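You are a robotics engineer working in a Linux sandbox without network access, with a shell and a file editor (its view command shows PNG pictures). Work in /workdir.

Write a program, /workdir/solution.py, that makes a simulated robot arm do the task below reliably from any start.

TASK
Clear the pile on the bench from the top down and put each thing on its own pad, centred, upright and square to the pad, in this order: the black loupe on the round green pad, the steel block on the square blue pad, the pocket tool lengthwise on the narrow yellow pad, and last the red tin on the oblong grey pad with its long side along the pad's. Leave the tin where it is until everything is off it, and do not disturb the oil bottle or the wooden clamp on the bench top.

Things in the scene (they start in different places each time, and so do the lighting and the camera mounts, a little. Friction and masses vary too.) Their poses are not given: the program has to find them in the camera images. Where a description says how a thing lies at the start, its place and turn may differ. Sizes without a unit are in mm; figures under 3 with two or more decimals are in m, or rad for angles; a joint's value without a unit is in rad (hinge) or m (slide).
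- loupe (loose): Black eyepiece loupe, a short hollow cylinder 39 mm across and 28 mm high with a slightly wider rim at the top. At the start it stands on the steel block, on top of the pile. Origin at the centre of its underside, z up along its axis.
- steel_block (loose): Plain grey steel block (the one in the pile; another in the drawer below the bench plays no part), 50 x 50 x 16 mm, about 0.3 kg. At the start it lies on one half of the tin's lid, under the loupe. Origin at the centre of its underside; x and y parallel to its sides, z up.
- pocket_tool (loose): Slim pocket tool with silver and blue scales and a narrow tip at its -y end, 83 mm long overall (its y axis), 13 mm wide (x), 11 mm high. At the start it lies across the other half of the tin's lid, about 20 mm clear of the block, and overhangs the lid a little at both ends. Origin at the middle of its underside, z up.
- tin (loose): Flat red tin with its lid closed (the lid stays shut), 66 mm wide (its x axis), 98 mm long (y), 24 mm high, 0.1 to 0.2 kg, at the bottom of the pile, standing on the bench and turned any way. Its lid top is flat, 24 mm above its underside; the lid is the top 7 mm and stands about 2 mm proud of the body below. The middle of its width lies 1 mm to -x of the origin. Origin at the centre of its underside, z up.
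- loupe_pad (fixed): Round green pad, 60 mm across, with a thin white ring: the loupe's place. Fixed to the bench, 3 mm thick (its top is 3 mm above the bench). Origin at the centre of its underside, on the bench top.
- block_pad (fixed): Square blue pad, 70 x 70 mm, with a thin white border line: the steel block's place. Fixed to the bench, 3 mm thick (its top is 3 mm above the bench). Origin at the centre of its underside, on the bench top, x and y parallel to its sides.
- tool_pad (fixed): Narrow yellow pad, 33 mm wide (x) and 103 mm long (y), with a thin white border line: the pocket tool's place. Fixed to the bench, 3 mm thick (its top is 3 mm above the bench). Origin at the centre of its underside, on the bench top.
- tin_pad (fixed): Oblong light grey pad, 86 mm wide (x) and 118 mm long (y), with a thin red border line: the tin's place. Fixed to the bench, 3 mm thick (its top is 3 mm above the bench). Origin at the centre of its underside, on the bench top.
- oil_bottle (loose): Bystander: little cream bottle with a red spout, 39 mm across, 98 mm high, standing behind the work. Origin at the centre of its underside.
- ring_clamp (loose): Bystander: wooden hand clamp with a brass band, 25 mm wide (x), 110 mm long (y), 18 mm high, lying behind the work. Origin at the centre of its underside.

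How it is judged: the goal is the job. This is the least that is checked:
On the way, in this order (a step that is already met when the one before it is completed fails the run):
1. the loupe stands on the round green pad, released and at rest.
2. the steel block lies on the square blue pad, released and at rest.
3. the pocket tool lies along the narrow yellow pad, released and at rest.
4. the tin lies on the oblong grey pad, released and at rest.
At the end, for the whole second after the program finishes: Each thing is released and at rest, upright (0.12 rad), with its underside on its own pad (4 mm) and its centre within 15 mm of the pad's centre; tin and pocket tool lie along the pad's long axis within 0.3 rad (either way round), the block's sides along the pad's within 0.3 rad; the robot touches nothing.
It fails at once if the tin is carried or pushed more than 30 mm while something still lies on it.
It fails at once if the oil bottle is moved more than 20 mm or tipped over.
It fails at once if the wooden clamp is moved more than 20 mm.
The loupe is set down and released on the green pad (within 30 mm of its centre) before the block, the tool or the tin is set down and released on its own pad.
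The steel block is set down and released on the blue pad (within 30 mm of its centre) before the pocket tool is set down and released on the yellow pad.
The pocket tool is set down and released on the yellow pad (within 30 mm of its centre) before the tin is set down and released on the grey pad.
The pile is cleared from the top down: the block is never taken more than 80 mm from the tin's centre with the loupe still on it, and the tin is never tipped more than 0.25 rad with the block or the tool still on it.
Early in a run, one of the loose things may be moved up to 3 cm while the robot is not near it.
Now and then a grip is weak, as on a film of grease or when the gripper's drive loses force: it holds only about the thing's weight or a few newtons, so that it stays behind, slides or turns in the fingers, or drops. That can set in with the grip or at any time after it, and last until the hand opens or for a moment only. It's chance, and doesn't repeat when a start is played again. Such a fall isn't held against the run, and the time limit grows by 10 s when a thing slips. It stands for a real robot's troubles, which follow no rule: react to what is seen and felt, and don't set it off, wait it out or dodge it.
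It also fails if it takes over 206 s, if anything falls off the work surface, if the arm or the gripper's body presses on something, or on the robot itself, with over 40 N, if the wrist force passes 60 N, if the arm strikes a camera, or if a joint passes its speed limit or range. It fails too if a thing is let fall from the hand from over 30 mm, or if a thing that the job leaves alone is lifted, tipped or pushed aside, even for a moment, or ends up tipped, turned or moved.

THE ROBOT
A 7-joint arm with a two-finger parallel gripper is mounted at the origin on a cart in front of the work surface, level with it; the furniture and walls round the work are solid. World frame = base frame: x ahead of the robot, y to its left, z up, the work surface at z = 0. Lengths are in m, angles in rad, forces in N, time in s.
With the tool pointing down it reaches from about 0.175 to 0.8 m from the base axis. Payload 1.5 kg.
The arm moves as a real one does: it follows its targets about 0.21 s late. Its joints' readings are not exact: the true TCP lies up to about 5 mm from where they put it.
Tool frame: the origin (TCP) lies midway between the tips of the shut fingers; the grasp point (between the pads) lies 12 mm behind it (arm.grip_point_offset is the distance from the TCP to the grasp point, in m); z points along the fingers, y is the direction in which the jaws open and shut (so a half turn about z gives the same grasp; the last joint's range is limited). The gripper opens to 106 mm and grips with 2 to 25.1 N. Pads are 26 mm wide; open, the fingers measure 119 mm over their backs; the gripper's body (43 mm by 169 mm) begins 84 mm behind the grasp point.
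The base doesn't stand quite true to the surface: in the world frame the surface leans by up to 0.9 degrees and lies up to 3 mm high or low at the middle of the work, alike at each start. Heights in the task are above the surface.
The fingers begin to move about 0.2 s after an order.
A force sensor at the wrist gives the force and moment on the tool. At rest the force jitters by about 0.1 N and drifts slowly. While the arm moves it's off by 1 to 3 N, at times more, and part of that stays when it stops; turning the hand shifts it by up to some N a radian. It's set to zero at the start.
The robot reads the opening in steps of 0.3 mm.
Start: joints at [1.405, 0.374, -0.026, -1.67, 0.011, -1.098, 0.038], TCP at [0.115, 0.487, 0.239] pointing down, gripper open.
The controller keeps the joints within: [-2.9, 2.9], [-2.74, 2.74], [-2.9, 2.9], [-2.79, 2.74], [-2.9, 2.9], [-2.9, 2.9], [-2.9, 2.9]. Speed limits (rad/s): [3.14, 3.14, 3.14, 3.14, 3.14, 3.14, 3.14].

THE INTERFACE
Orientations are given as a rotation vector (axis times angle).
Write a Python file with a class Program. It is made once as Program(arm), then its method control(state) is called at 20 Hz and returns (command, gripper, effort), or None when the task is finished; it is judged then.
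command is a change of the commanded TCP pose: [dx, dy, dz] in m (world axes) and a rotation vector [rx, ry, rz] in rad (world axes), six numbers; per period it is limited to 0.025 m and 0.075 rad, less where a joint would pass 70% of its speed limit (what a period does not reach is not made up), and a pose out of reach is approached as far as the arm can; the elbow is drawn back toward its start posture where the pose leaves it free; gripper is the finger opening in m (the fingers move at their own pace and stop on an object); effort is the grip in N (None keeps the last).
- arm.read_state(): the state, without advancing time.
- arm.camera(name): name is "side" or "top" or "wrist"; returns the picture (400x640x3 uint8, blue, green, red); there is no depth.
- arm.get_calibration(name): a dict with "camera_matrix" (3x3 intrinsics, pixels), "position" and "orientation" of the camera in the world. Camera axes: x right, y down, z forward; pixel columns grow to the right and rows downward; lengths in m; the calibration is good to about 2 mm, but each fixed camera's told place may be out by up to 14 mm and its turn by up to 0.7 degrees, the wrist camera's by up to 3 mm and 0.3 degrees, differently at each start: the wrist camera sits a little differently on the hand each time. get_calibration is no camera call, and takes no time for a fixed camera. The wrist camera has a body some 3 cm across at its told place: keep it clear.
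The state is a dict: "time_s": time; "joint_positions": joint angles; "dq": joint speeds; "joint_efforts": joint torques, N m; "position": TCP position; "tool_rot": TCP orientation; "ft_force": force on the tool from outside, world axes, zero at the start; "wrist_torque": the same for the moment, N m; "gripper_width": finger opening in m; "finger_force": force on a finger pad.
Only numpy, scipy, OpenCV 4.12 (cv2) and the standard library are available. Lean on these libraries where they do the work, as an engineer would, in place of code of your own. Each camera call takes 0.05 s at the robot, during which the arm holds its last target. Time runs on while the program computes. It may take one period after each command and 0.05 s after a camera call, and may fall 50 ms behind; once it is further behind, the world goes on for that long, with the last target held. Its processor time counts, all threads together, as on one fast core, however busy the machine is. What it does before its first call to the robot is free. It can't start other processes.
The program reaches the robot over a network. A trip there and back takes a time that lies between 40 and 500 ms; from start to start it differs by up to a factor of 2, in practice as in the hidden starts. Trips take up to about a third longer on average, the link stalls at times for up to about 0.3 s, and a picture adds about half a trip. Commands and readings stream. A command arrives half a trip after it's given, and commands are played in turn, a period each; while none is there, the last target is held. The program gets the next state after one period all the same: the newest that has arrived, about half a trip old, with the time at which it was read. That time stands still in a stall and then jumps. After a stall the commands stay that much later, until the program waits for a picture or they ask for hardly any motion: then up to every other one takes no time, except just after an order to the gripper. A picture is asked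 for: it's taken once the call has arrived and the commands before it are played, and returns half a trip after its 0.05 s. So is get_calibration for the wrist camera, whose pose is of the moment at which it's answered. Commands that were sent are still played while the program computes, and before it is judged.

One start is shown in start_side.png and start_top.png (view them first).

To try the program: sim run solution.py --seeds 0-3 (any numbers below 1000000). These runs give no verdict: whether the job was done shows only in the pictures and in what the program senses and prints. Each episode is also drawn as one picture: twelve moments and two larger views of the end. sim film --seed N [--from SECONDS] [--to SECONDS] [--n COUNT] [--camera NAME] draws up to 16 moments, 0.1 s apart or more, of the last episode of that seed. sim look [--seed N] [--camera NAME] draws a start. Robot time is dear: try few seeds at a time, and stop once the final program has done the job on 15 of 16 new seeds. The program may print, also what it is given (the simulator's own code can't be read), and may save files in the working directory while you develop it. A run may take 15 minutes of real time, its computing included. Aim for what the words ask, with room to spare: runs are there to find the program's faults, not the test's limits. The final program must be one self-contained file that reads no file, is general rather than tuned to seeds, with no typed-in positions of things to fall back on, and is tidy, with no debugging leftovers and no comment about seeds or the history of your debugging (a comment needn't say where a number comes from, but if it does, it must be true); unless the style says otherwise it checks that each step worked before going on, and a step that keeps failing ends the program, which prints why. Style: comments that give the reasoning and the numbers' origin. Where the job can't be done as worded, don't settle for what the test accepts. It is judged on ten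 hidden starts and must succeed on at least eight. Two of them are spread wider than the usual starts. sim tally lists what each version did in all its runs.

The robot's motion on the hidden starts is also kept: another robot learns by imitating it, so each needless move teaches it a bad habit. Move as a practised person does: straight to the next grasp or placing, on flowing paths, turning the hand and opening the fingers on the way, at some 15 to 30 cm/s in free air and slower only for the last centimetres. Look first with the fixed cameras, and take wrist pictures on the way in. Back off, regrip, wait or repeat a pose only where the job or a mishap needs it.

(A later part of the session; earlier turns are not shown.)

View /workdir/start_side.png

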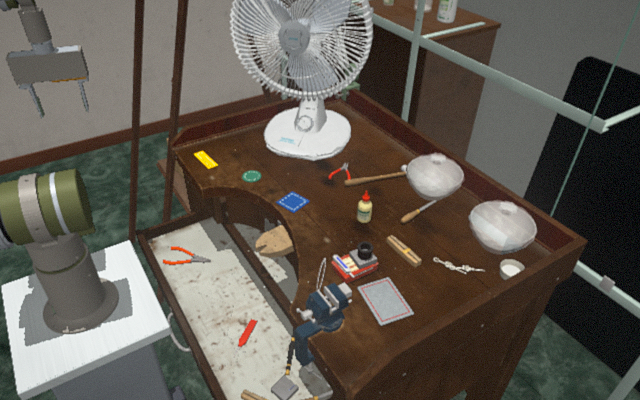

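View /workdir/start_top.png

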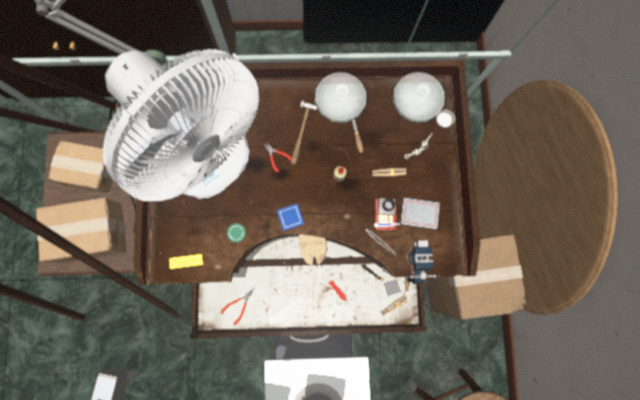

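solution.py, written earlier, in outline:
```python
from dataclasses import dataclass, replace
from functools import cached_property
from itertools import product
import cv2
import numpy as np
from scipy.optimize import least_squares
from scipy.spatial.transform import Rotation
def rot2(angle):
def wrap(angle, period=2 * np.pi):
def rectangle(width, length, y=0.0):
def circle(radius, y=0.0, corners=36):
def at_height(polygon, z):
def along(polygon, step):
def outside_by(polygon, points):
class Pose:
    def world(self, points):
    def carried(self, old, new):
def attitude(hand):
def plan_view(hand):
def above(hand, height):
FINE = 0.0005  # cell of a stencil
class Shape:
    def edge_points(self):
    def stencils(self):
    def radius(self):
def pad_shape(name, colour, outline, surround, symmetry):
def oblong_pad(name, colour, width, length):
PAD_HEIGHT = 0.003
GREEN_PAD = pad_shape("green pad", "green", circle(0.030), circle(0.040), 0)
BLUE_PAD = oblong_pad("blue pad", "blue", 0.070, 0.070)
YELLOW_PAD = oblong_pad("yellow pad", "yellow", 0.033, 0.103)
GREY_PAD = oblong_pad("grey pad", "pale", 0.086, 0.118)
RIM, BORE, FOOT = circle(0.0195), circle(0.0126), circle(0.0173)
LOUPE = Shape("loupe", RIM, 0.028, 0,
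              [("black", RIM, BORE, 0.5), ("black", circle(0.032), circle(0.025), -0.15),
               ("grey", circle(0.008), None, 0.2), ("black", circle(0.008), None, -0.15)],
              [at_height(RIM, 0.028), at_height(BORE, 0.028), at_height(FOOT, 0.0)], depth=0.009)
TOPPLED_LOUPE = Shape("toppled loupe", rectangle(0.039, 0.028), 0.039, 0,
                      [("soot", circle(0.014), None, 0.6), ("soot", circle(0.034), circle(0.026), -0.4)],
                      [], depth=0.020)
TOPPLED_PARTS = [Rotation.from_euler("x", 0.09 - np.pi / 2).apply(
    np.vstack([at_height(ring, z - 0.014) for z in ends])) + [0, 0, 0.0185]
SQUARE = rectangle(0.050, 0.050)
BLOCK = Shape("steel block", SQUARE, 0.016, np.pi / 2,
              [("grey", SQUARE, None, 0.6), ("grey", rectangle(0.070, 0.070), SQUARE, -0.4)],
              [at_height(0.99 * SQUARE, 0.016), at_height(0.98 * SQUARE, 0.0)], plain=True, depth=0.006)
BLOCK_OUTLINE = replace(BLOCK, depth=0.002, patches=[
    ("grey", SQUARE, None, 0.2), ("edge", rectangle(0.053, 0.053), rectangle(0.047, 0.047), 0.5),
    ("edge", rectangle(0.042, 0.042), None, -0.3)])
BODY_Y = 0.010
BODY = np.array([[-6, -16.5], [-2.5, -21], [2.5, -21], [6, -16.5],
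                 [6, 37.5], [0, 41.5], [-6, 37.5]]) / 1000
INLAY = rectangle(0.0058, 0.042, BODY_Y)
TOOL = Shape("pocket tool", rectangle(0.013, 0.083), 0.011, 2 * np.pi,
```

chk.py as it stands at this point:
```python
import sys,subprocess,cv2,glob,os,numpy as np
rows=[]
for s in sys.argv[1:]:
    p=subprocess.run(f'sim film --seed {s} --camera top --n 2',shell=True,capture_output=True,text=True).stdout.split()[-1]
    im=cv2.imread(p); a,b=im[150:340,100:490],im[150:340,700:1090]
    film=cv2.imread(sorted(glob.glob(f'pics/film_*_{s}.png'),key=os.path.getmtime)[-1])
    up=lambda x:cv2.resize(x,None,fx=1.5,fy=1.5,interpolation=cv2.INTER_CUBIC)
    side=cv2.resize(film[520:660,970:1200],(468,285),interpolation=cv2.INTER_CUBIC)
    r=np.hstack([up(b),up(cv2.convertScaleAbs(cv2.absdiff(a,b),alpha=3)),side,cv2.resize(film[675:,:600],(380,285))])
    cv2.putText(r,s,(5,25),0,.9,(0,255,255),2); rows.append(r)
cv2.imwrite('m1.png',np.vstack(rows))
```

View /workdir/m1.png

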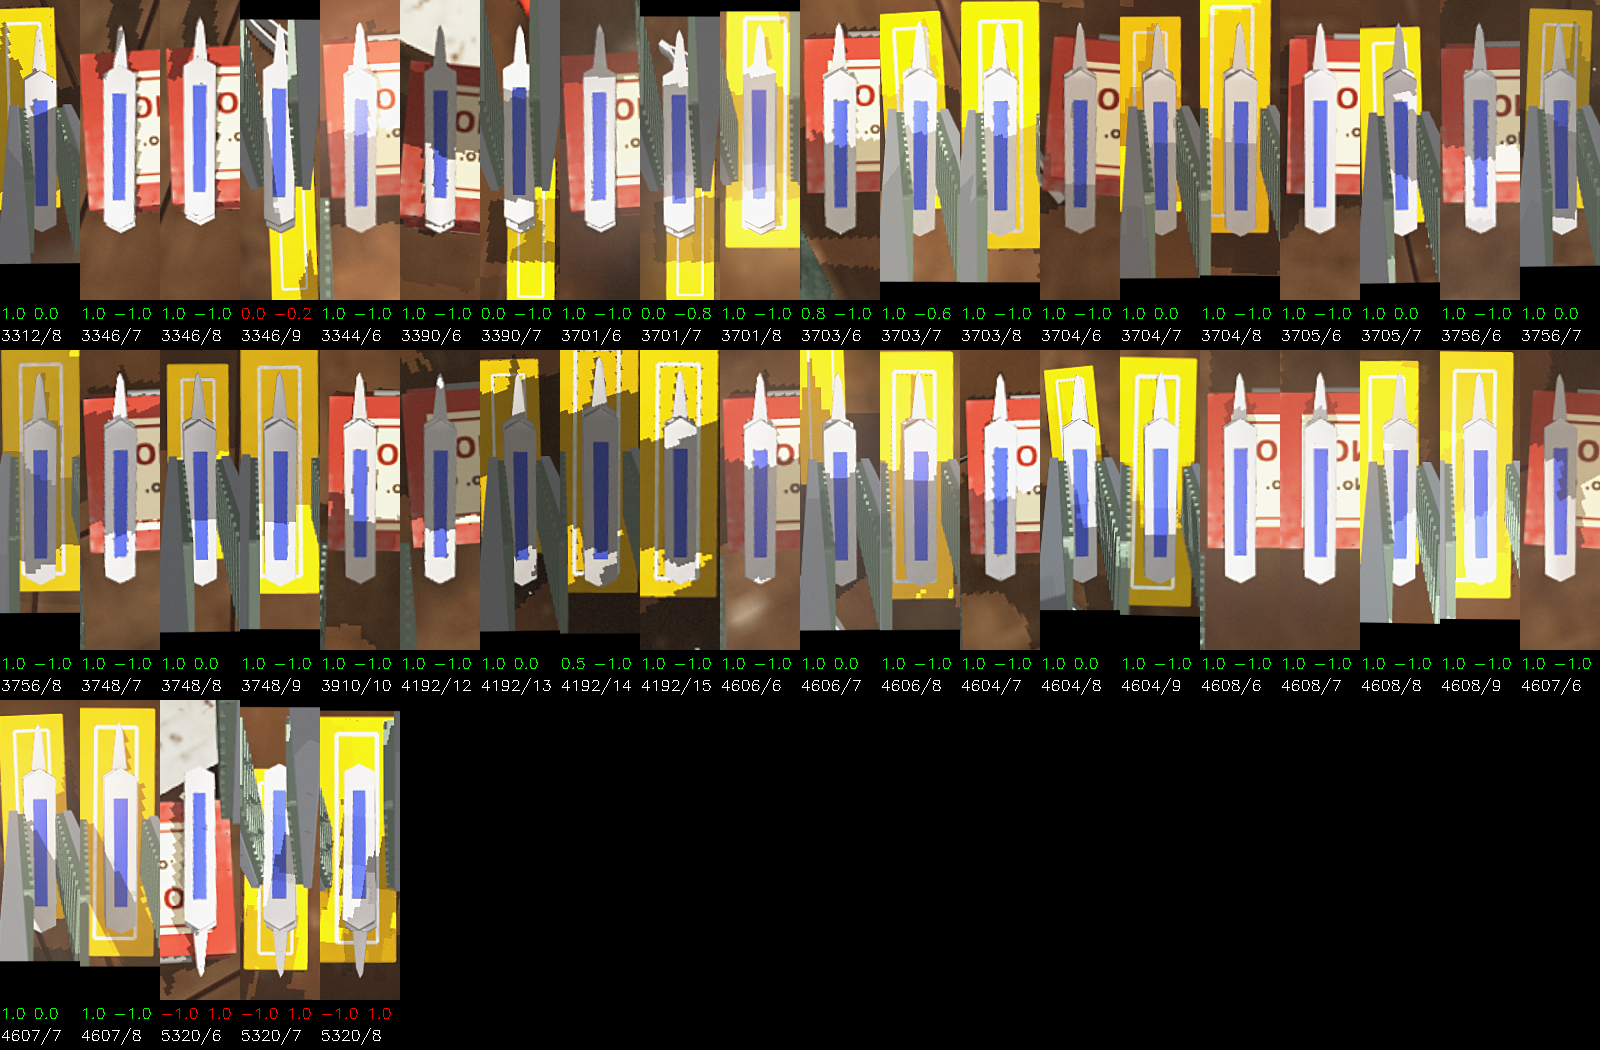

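```bash
cd /workdir && cat > chk.py <<'E'
import sys,subprocess,cv2,glob,os,numpy as np
rows=[]
for s in sys.argv[1:]:
    p=subprocess.run(f'sim film --seed {s} --camera top --n 2',shell=True,capture_output=True,text=True).stdout.split()[-1]
    im=cv2.imread(p); A,B=im[:,:600],im[:,600:]; a,b=A[150:340,100:490],B[150:340,100:490]
    film=cv2.imread(sorted(glob.glob(f'pics/film_*_{s}.png'),key=os.path.getmtime)[-1])
    h,sa,v=cv2.split(cv2.cvtColor(a,cv2.COLOR_BGR2HSV)); crops=[]
    for m in ((h>55)&(h<88)&(sa>60)&(v>45),(h>95)&(h<115)&(sa>110)&(v>85),(h>19)&(h<35)&(sa>150)&(v>100)):
        n,l,st,c=cv2.connectedComponentsWithStats(cv2.morphologyEx(m.astype('u1'),cv2.MORPH_CLOSE,np.ones((3,3)))); k=1+st[1:,4].argmax()
        crops.append(cv2.resize(cv2.getRectSubPix(B,(48,48),tuple(c[k]+[100,150])),(240,240),interpolation=cv2.INTER_CUBIC))
    side=cv2.resize(film[520:660,970:1200],(394,240),interpolation=cv2.INTER_CUBIC)
    r=np.hstack(crops+[cv2.resize(film[675:,:600],(320,240)),cv2.resize(cv2.convertScaleAbs(cv2.absdiff(a,b),alpha=3),(492,240)),side])
    cv2.putText(r,s,(5,25),0,.9,(0,255,255),2); rows.append(r)
cv2.imwrite('m1.png',np.vstack(rows))
E
md5sum solution.py; sim run solution.py --seeds 207-211 2>&1 | cut -c1-200 | grep -v drawn; python3 chk.py 207 208 209 210 211
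```

View /workdir/m1.png

```text
f9da7b0c05fc1f421f6be68c56545703  solution.py
seed 207: ran (58.89 s, 0.97 s of it while the program computed)
  peaks (forces smoothed over 0.04 s; joint_speed as a share of its limit): {'wrist_N': 15.89, 'joint_speed': 0.32}
  printed:
    The loupe was held too weakly and has been put back; looking for it again.
    The pocket tool slipped from the fingers; looking for it again.
    Done: all four things were seen lying on their pads.
seed 208: ran (46.92 s, 0.75 s of it while the program computed)
  peaks (forces smoothed over 0.04 s; joint_speed as a share of its limit): {'wrist_N': 15.02, 'joint_speed': 0.45}
  printed:
    The steel block slipped from the fingers; looking for it again.
    Done: all four things were seen lying on their pads.
seed 209: ran (40.48 s, 0.78 s of it while the program computed)
  peaks (forces smoothed over 0.04 s; joint_speed as a share of its limit): {'wrist_N': 8.66, 'joint_speed': 0.41}
  printed:
    Done: all four things were seen lying on their pads.
seed 210: ran (42.7 s, 0.62 s of it while the program computed)
  peaks (forces smoothed over 0.04 s; joint_speed as a share of its limit): {'wrist_N': 10.32, 'joint_speed': 0.29}
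  printed:
    Done: all four things were seen lying on their pads.
seed 211: ran (39.31 s, 0.81 s of it while the program computed)
  peaks (forces smoothed over 0.04 s; joint_speed as a share of its limit): {'wrist_N': 15.73, 'joint_speed': 0.46}
  printed:
    Done: all four things were seen lying on their pads.
5 run
```

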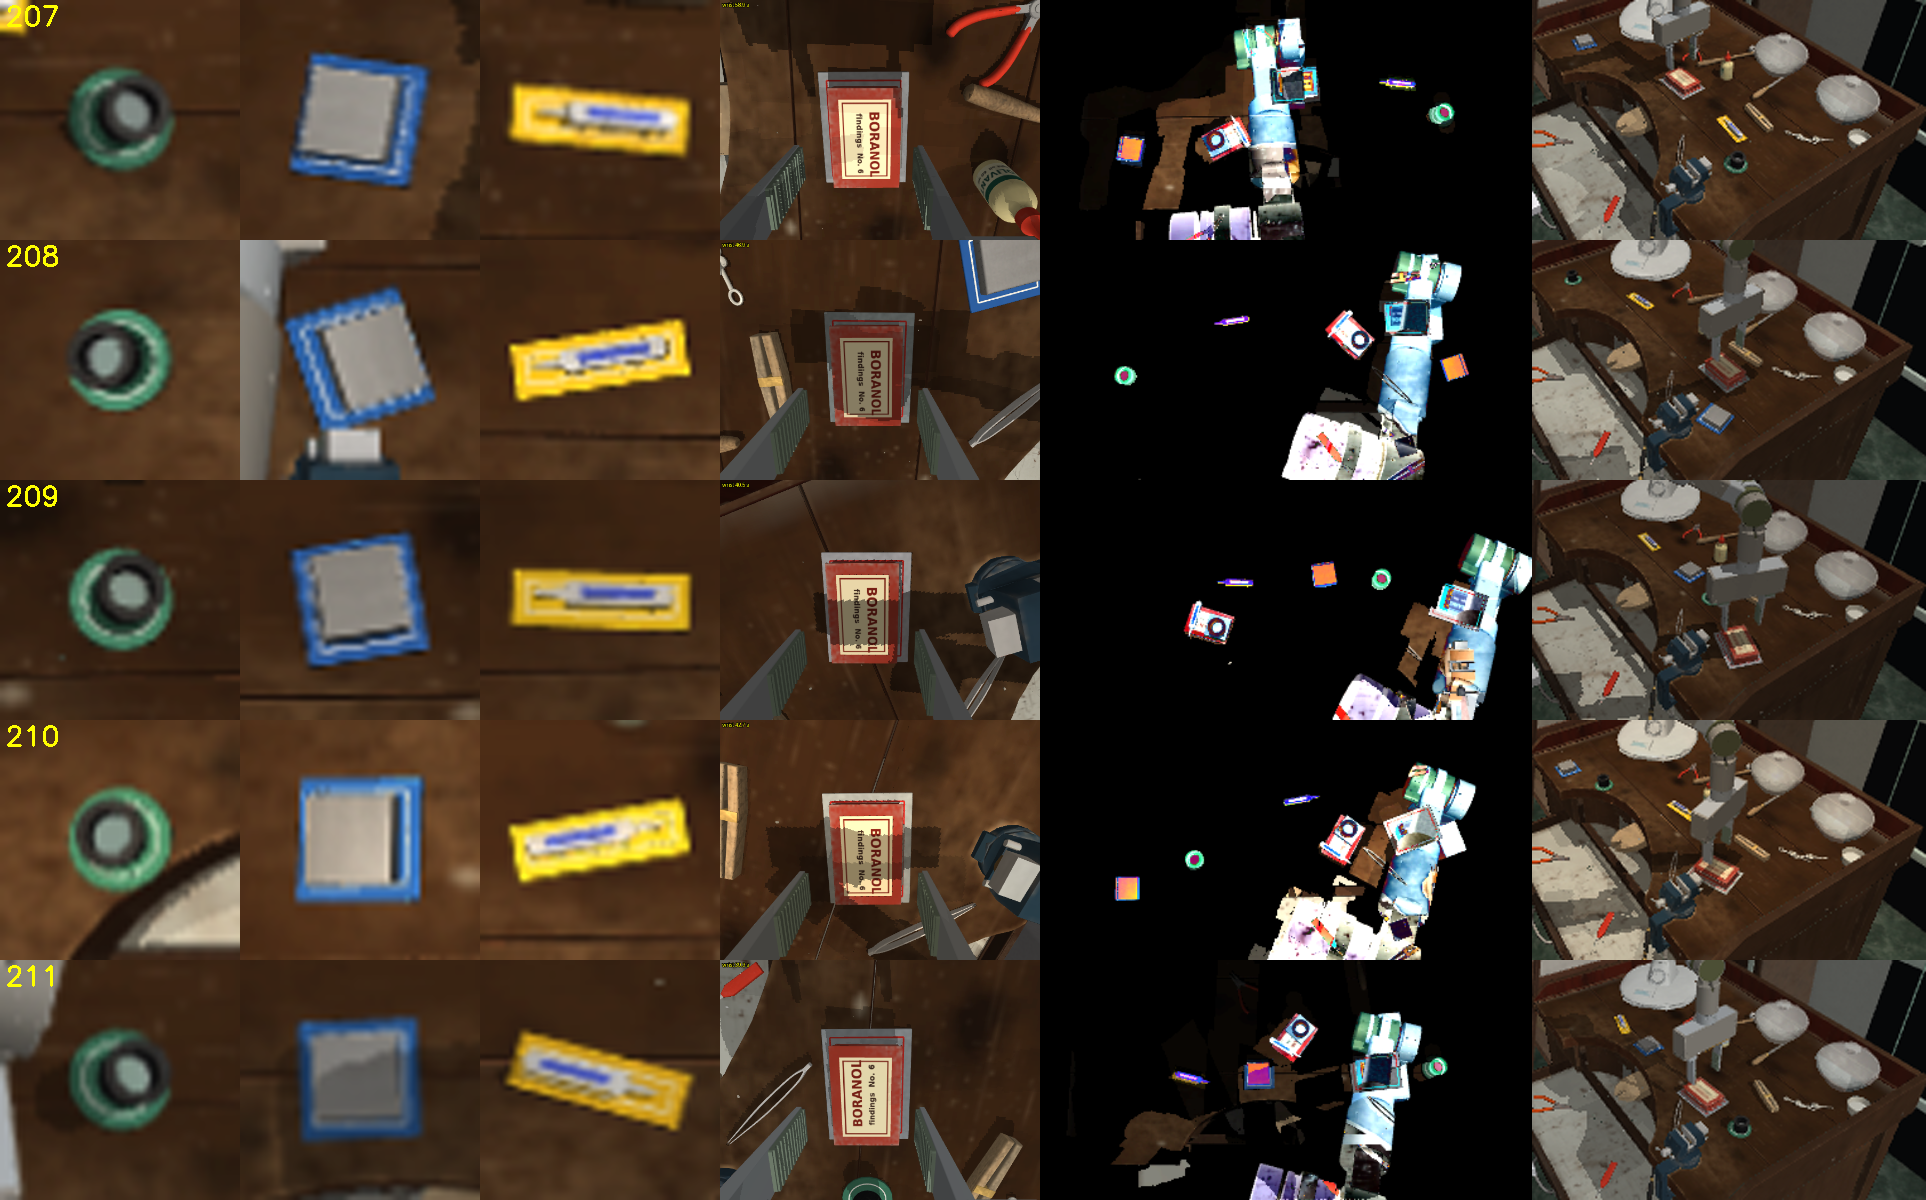

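```bash
cd /workdir && sim run solution.py --seeds 212-215 2>&1 | cut -c1-200 | grep -v drawn; python3 chk.py 212 213 214 215
```

View /workdir/m1.png

```text
seed 212: ran (45.61 s, 0.6 s of it while the program computed)
  peaks (forces smoothed over 0.04 s; joint_speed as a share of its limit): {'wrist_N': 15.64, 'joint_speed': 0.37}
  printed:
    Done: all four things were seen lying on their pads.
seed 213: ran (48.4 s, 0.85 s of it while the program computed)
  peaks (forces smoothed over 0.04 s; joint_speed as a share of its limit): {'wrist_N': 13.41, 'joint_speed': 0.4}
  printed:
    Done: all four things were seen lying on their pads.
seed 214: ran (48.08 s, 0.79 s of it while the program computed)
  peaks (forces smoothed over 0.04 s; joint_speed as a share of its limit): {'wrist_N': 15.15, 'joint_speed': 0.42}
  printed:
    The steel block slipped from the fingers; looking for it again.
    Done: all four things were seen lying on their pads.
seed 215: ran (42.53 s, 0.79 s of it while the program computed)
  peaks (forces smoothed over 0.04 s; joint_speed as a share of its limit): {'wrist_N': 17.38, 'joint_speed': 0.44}
  printed:
    Done: all four things were seen lying on their pads.
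4 run
```

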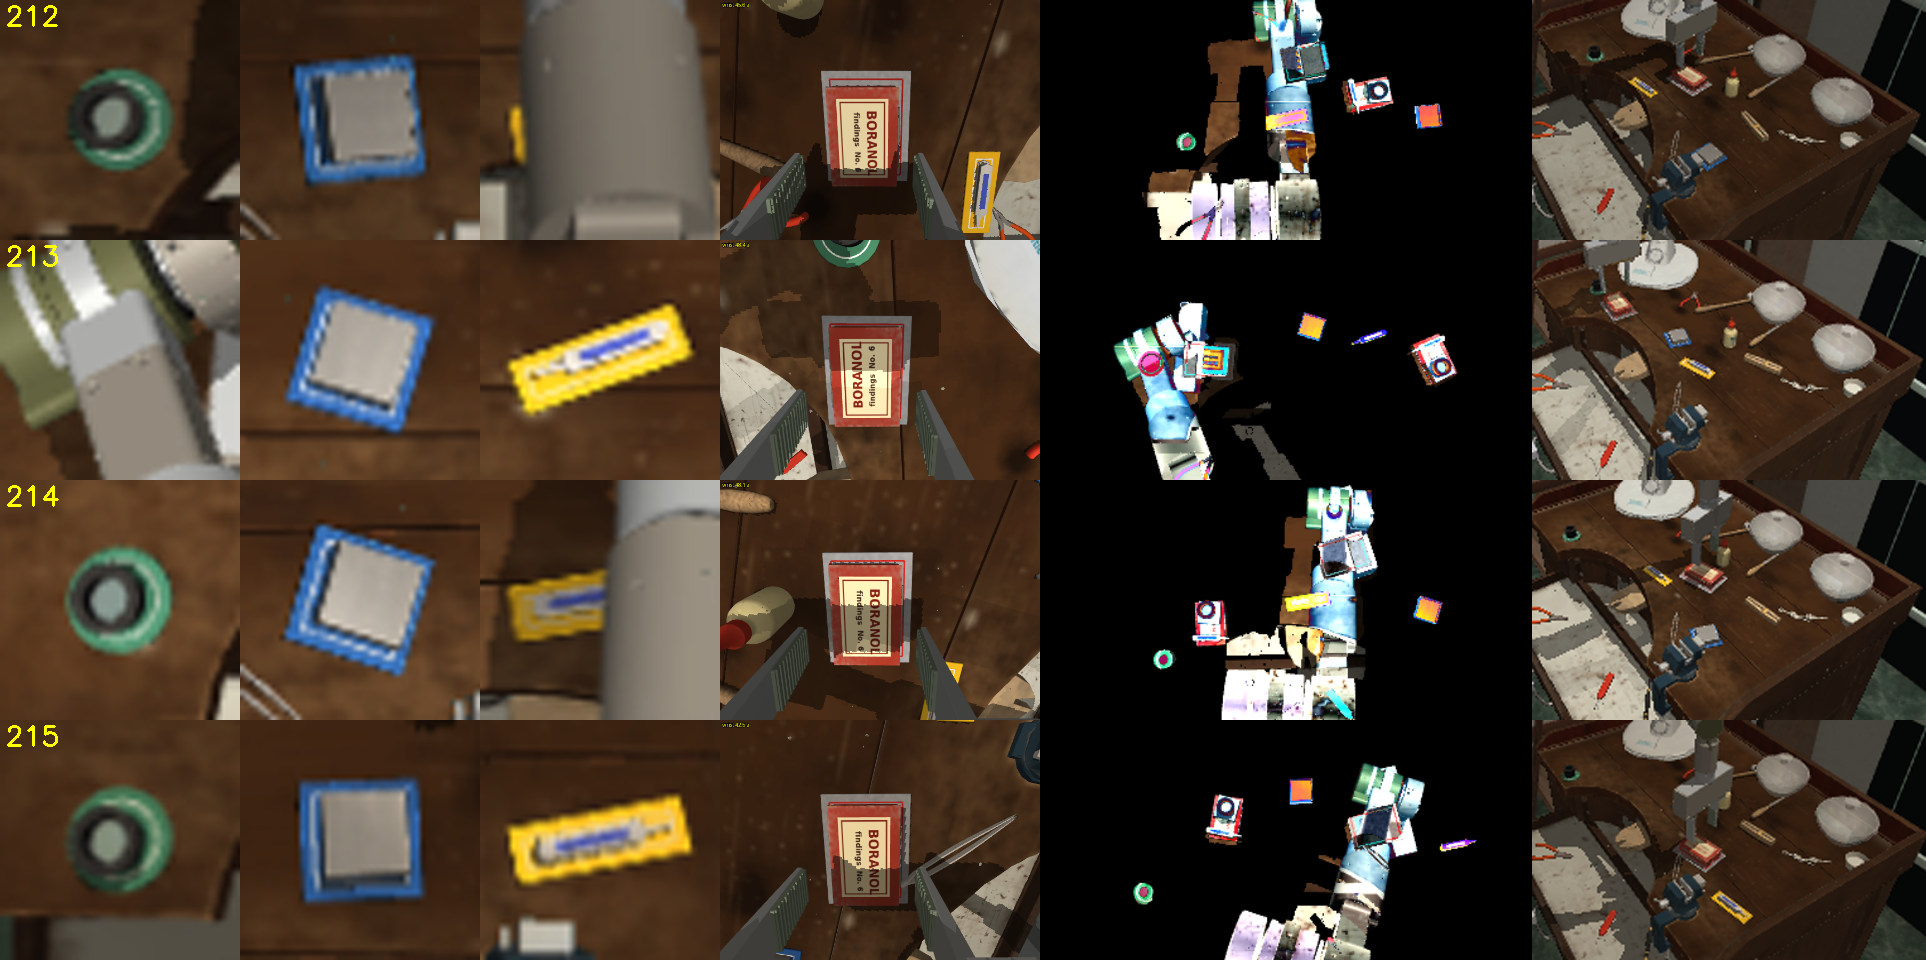

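```bash
cd /workdir && sim run solution.py --seeds 216-219 2>&1 | cut -c1-200 | grep -v drawn; python3 chk.py 216 217 218 219
```

View /workdir/m1.png

```text
seed 216: ran (48.64 s, 0.64 s of it while the program computed)
  peaks (forces smoothed over 0.04 s; joint_speed as a share of its limit): {'wrist_N': 23.11, 'joint_speed': 0.39}
  printed:
    The steel block slipped from the fingers; looking for it again.
    Done: all four things were seen lying on their pads.
seed 217: ran (42.54 s, 0.75 s of it while the program computed)
  peaks (forces smoothed over 0.04 s; joint_speed as a share of its limit): {'wrist_N': 12.39, 'joint_speed': 0.31}
  printed:
    Done: all four things were seen lying on their pads.
seed 218: ran (45.03 s, 0.5 s of it while the program computed)
  peaks (forces smoothed over 0.04 s; joint_speed as a share of its limit): {'wrist_N': 15.16, 'joint_speed': 0.39}
  printed:
    Done: all four things were seen lying on their pads.
seed 219: ran (46.25 s, 0.89 s of it while the program computed)
  peaks (forces smoothed over 0.04 s; joint_speed as a share of its limit): {'wrist_N': 9.5, 'joint_speed': 0.52}
  printed:
    Done: all four things were seen lying on their pads.
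4 run
```

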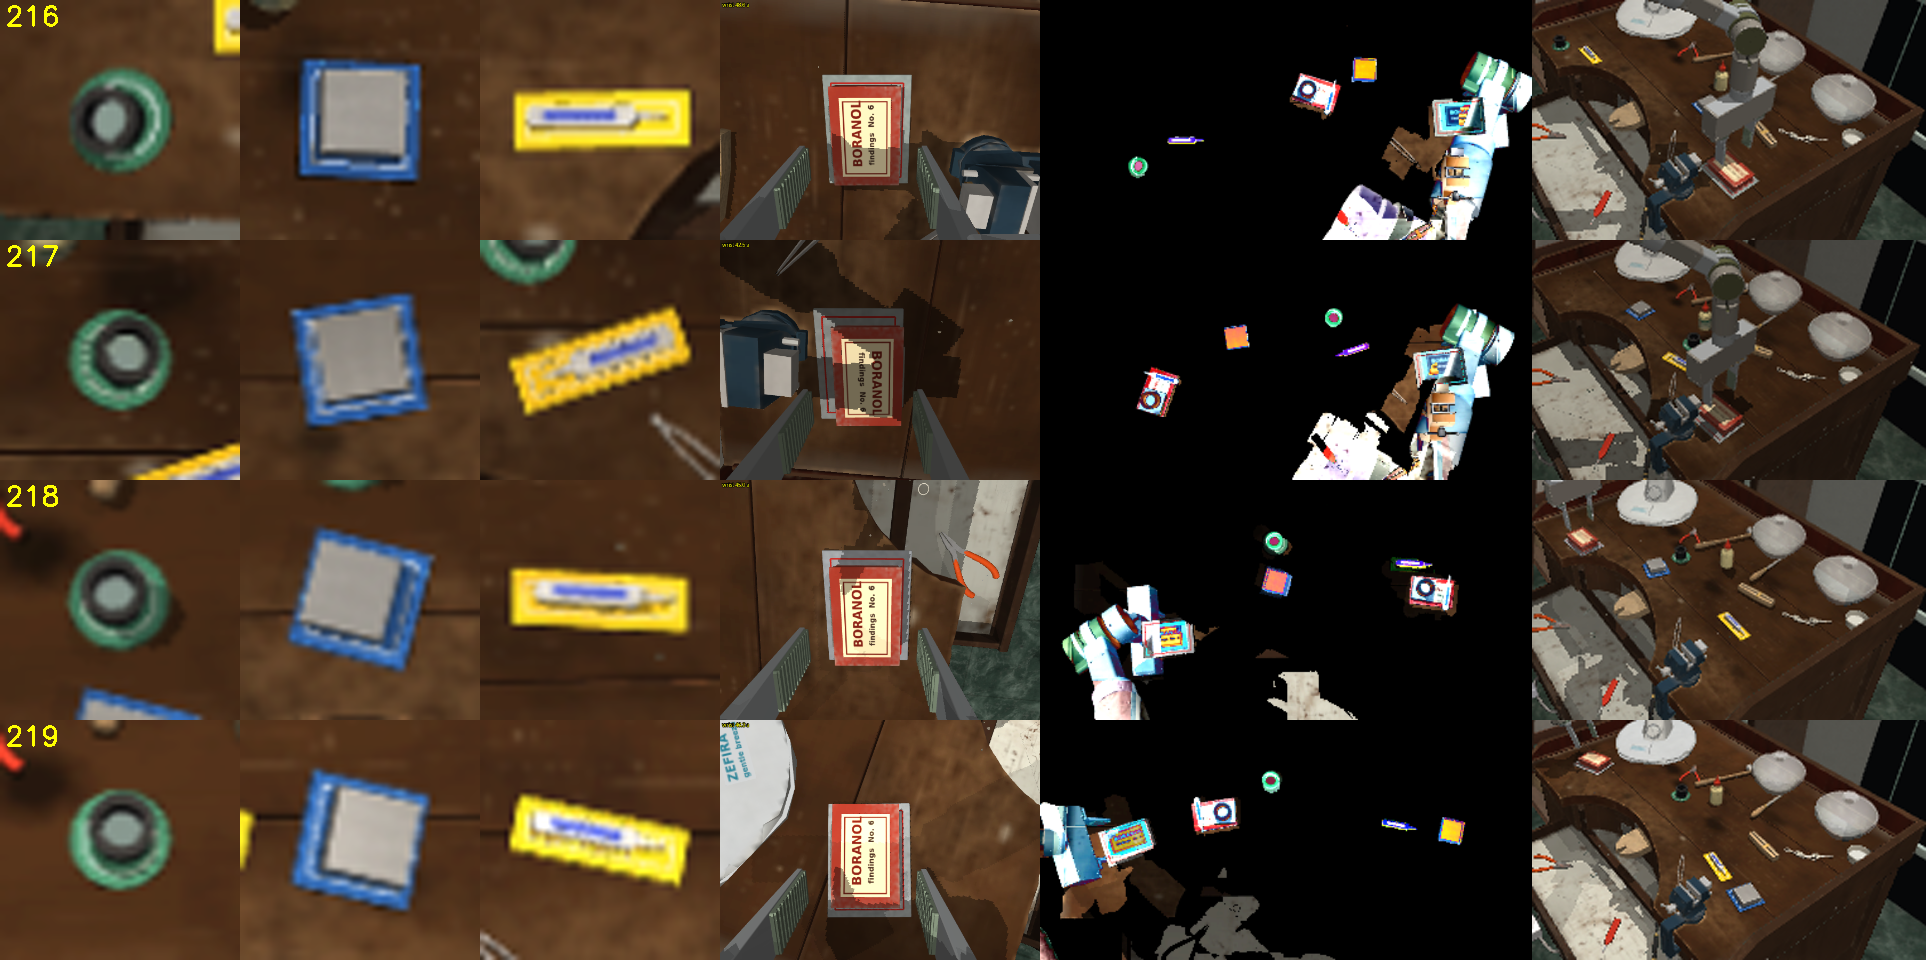

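```bash
cd /workdir && md5sum solution.py; sim run solution.py --seeds 220-223 2>&1 | cut -c1-200 | grep -v drawn; python3 chk.py 220 221 222 223; python3 -c "
import cv2,glob
f=cv2.imread(glob.glob('pics/film_*_217.png')[0]); cv2.imwrite('mA.png',cv2.convertScaleAbs(cv2.resize(f[760:1060,60:420],None,fx=3,fy=3,interpolation=cv2.INTER_CUBIC),alpha=1.8))"; sim film --seed 216 --camera wrist --from 13 --to 25 --n 16; cp $(ls -t pics/part_*216.png | head -1) mB.png
```

View /workdir/m1.png

View /workdir/mA.png

View /workdir/mB.png

```text
f9da7b0c05fc1f421f6be68c56545703  solution.py
seed 220: ran (49.22 s, 0.92 s of it while the program computed)
  peaks (forces smoothed over 0.04 s; joint_speed as a share of its limit): {'wrist_N': 8.78, 'joint_speed': 0.43}
  printed:
    Done: all four things were seen lying on their pads.
seed 221: ran (48.63 s, 0.72 s of it while the program computed)
  peaks (forces smoothed over 0.04 s; joint_speed as a share of its limit): {'wrist_N': 10.4, 'joint_speed': 0.48}
  printed:
    Done: all four things were seen lying on their pads.
seed 222: ran (43.93 s, 0.86 s of it while the program computed)
  peaks (forces smoothed over 0.04 s; joint_speed as a share of its limit): {'wrist_N': 14.03, 'joint_speed': 0.33}
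  printed:
    Done: all four things were seen lying on their pads.
seed 223: ran (46.98 s, 0.78 s of it while the program computed)
  peaks (forces smoothed over 0.04 s; joint_speed as a share of its limit): {'wrist_N': 12.62, 'joint_speed': 0.28}
  printed:
    The tin has moved in the fingers; setting it down by feel.
    Done: all four things were seen lying on their pads.
4 run
picture: /workdir/pics/part_28_216.png
```

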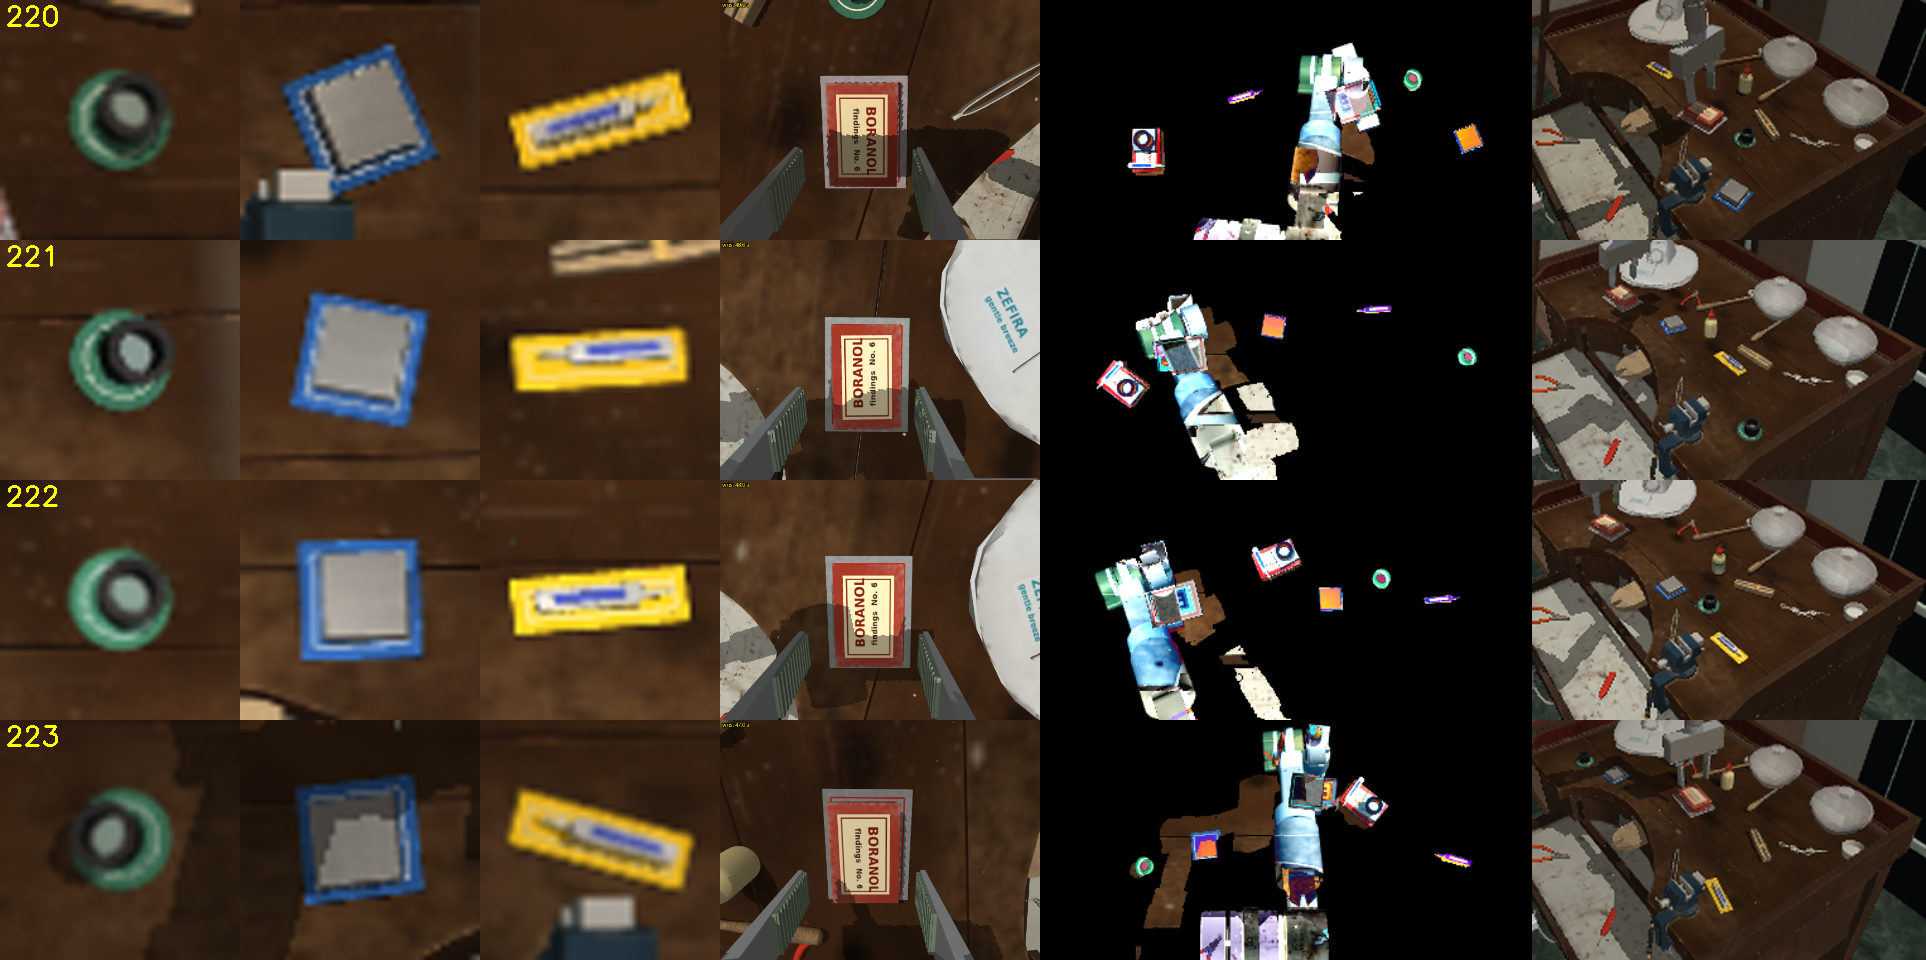

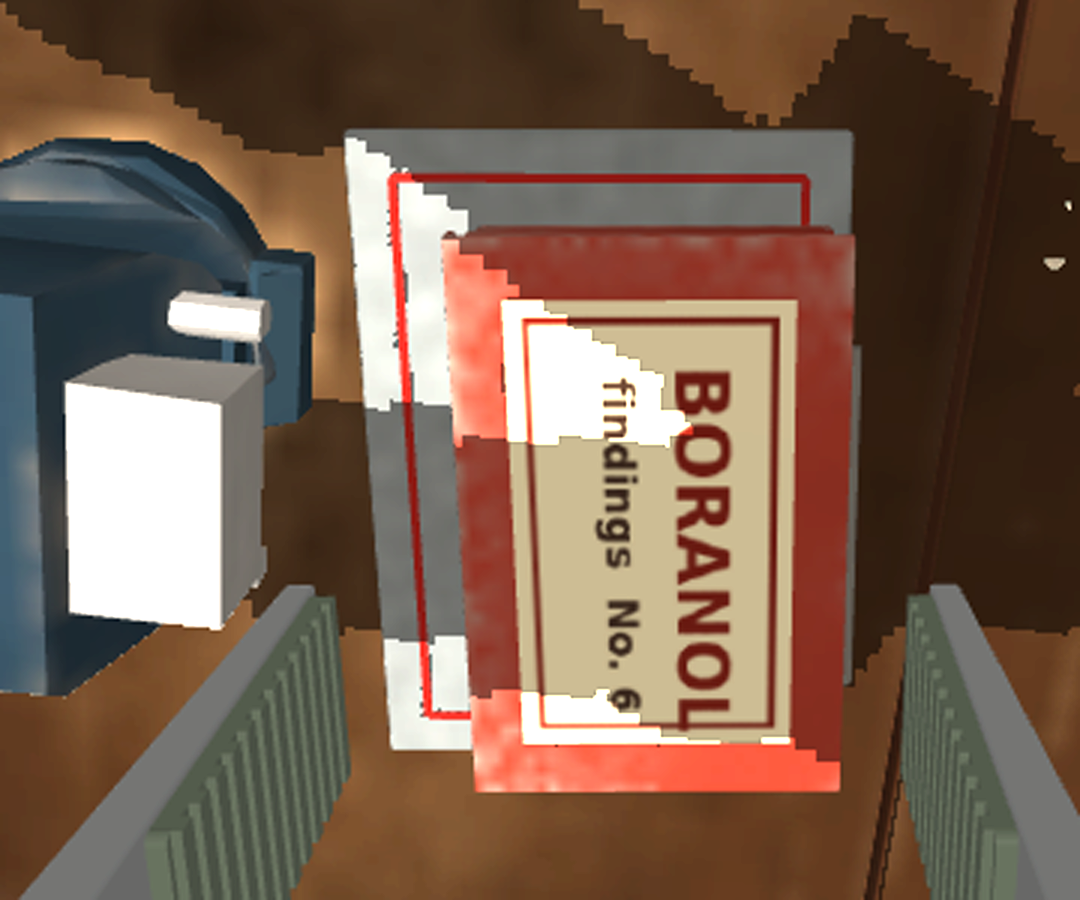

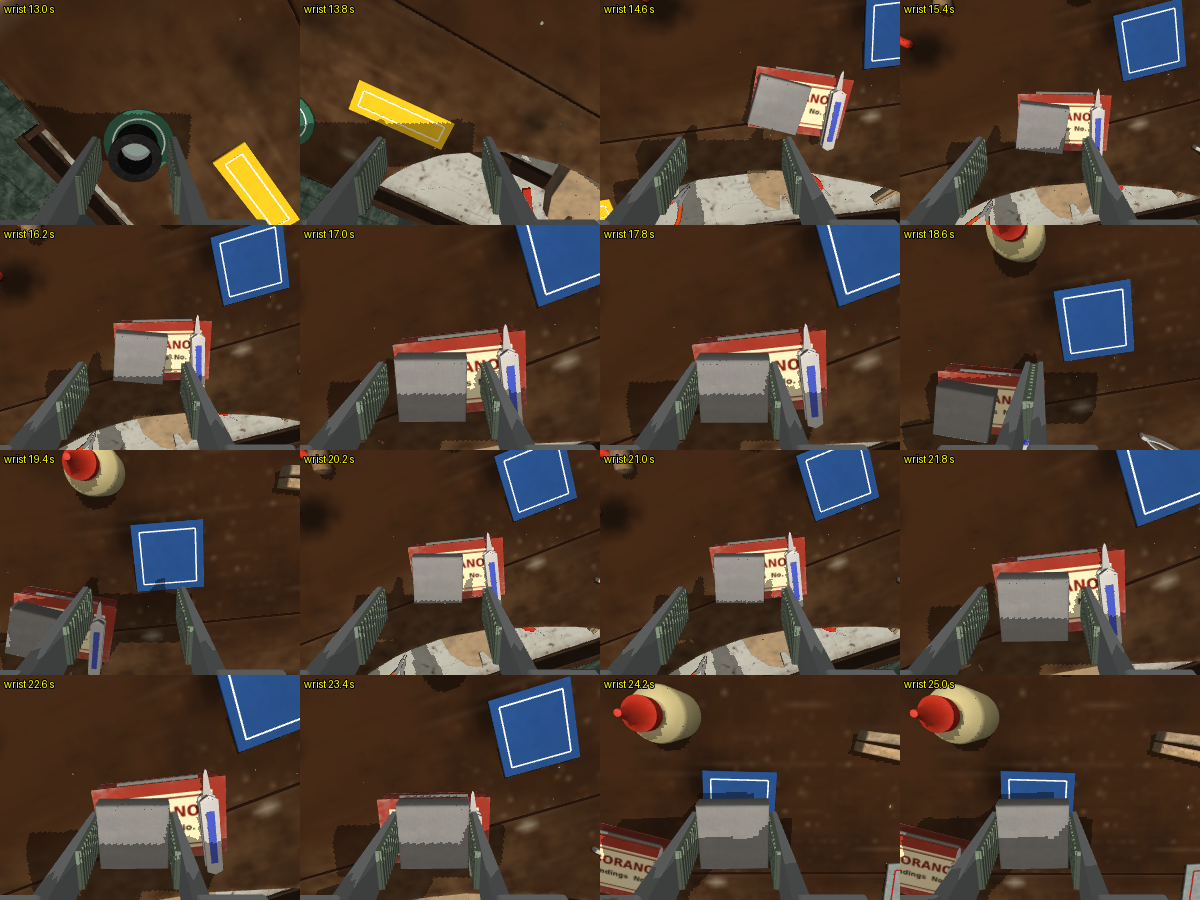

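```bash
cd /workdir && sim tally | tail -40 | cut -c1-220; md5sum solution.py; grep -nE "seed|debug|open\(|pickle|TODO|import " solution.py; grep -n "print(" solution.py; python3 -c "import solution"
```

```text
version 1, probe0.py: 1 runs, on seeds 0; peak wrist force 0 N, highest fall 0 mm, largest shift of a thing to be left alone 0 mm
version 2, probe1.py: 1 runs, on seeds 0; peak wrist force 22 N, highest fall 0 mm, largest shift of a thing to be left alone 0 mm
version 3, dev.py: 1 runs, on seeds 0; peak wrist force 20 N, highest fall 0 mm, largest shift of a thing to be left alone 0 mm
version 4, dev.py: 4 runs, on seeds 1-2,31,102; peak wrist force 25 N, highest fall 0 mm, largest shift of a thing to be left alone 0 mm
version 5, dev.py: 6 runs, on seeds 8-13; peak wrist force 18 N, highest fall 0 mm, largest shift of a thing to be left alone 0 mm
version 6, dev.py: 4 runs, on seeds 3-6; peak wrist force 7 N, highest fall 39 mm, largest shift of a thing to be left alone 5 mm
version 7, dev.py: 4 runs, on seeds 3-6; peak wrist force 17 N, highest fall 25 mm, largest shift of a thing to be left alone 20 mm
version 8, dev.py: 4 runs, on seeds 4,20-22; peak wrist force 14 N, highest fall 24 mm, largest shift of a thing to be left alone 0 mm
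version 9, dev.py: 4 runs, on seeds 32,70,77,104; peak wrist force 20 N, highest fall 1 mm, largest shift of a thing to be left alone 0 mm
version 10, solution.py: 8 runs, on seeds 200-207; peak wrist force 26 N, highest fall 0 mm, largest shift of a thing to be left alone 0 mm
version 11, dev.py: 1 runs, on seeds 207; peak wrist force 13 N, highest fall 0 mm, largest shift of a thing to be left alone 0 mm
version 12, solution.py as it stands: 17 runs, on seeds 207-223; peak wrist force 23 N, highest fall 0 mm, largest shift of a thing to be left alone 0 mm
f9da7b0c05fc1f421f6be68c56545703  solution.py
11:from dataclasses import dataclass, replace
12:from functools import cached_property
13:from itertools import product
15:import cv2
16:import numpy as np
17:from scipy.optimize import least_squares
18:from scipy.spatial.transform import Rotation
918:            print("Done: all four things were seen lying on their pads.")
920:            print(f"Stopped: {failure}.")
945:                print("The loupe lies on its side; standing it up.")
953:            print(f"The {job.thing.name} {trouble}; looking for it again.")
1062:            print(f"The {thing.name} has moved in the fingers; setting it down by feel.")
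```

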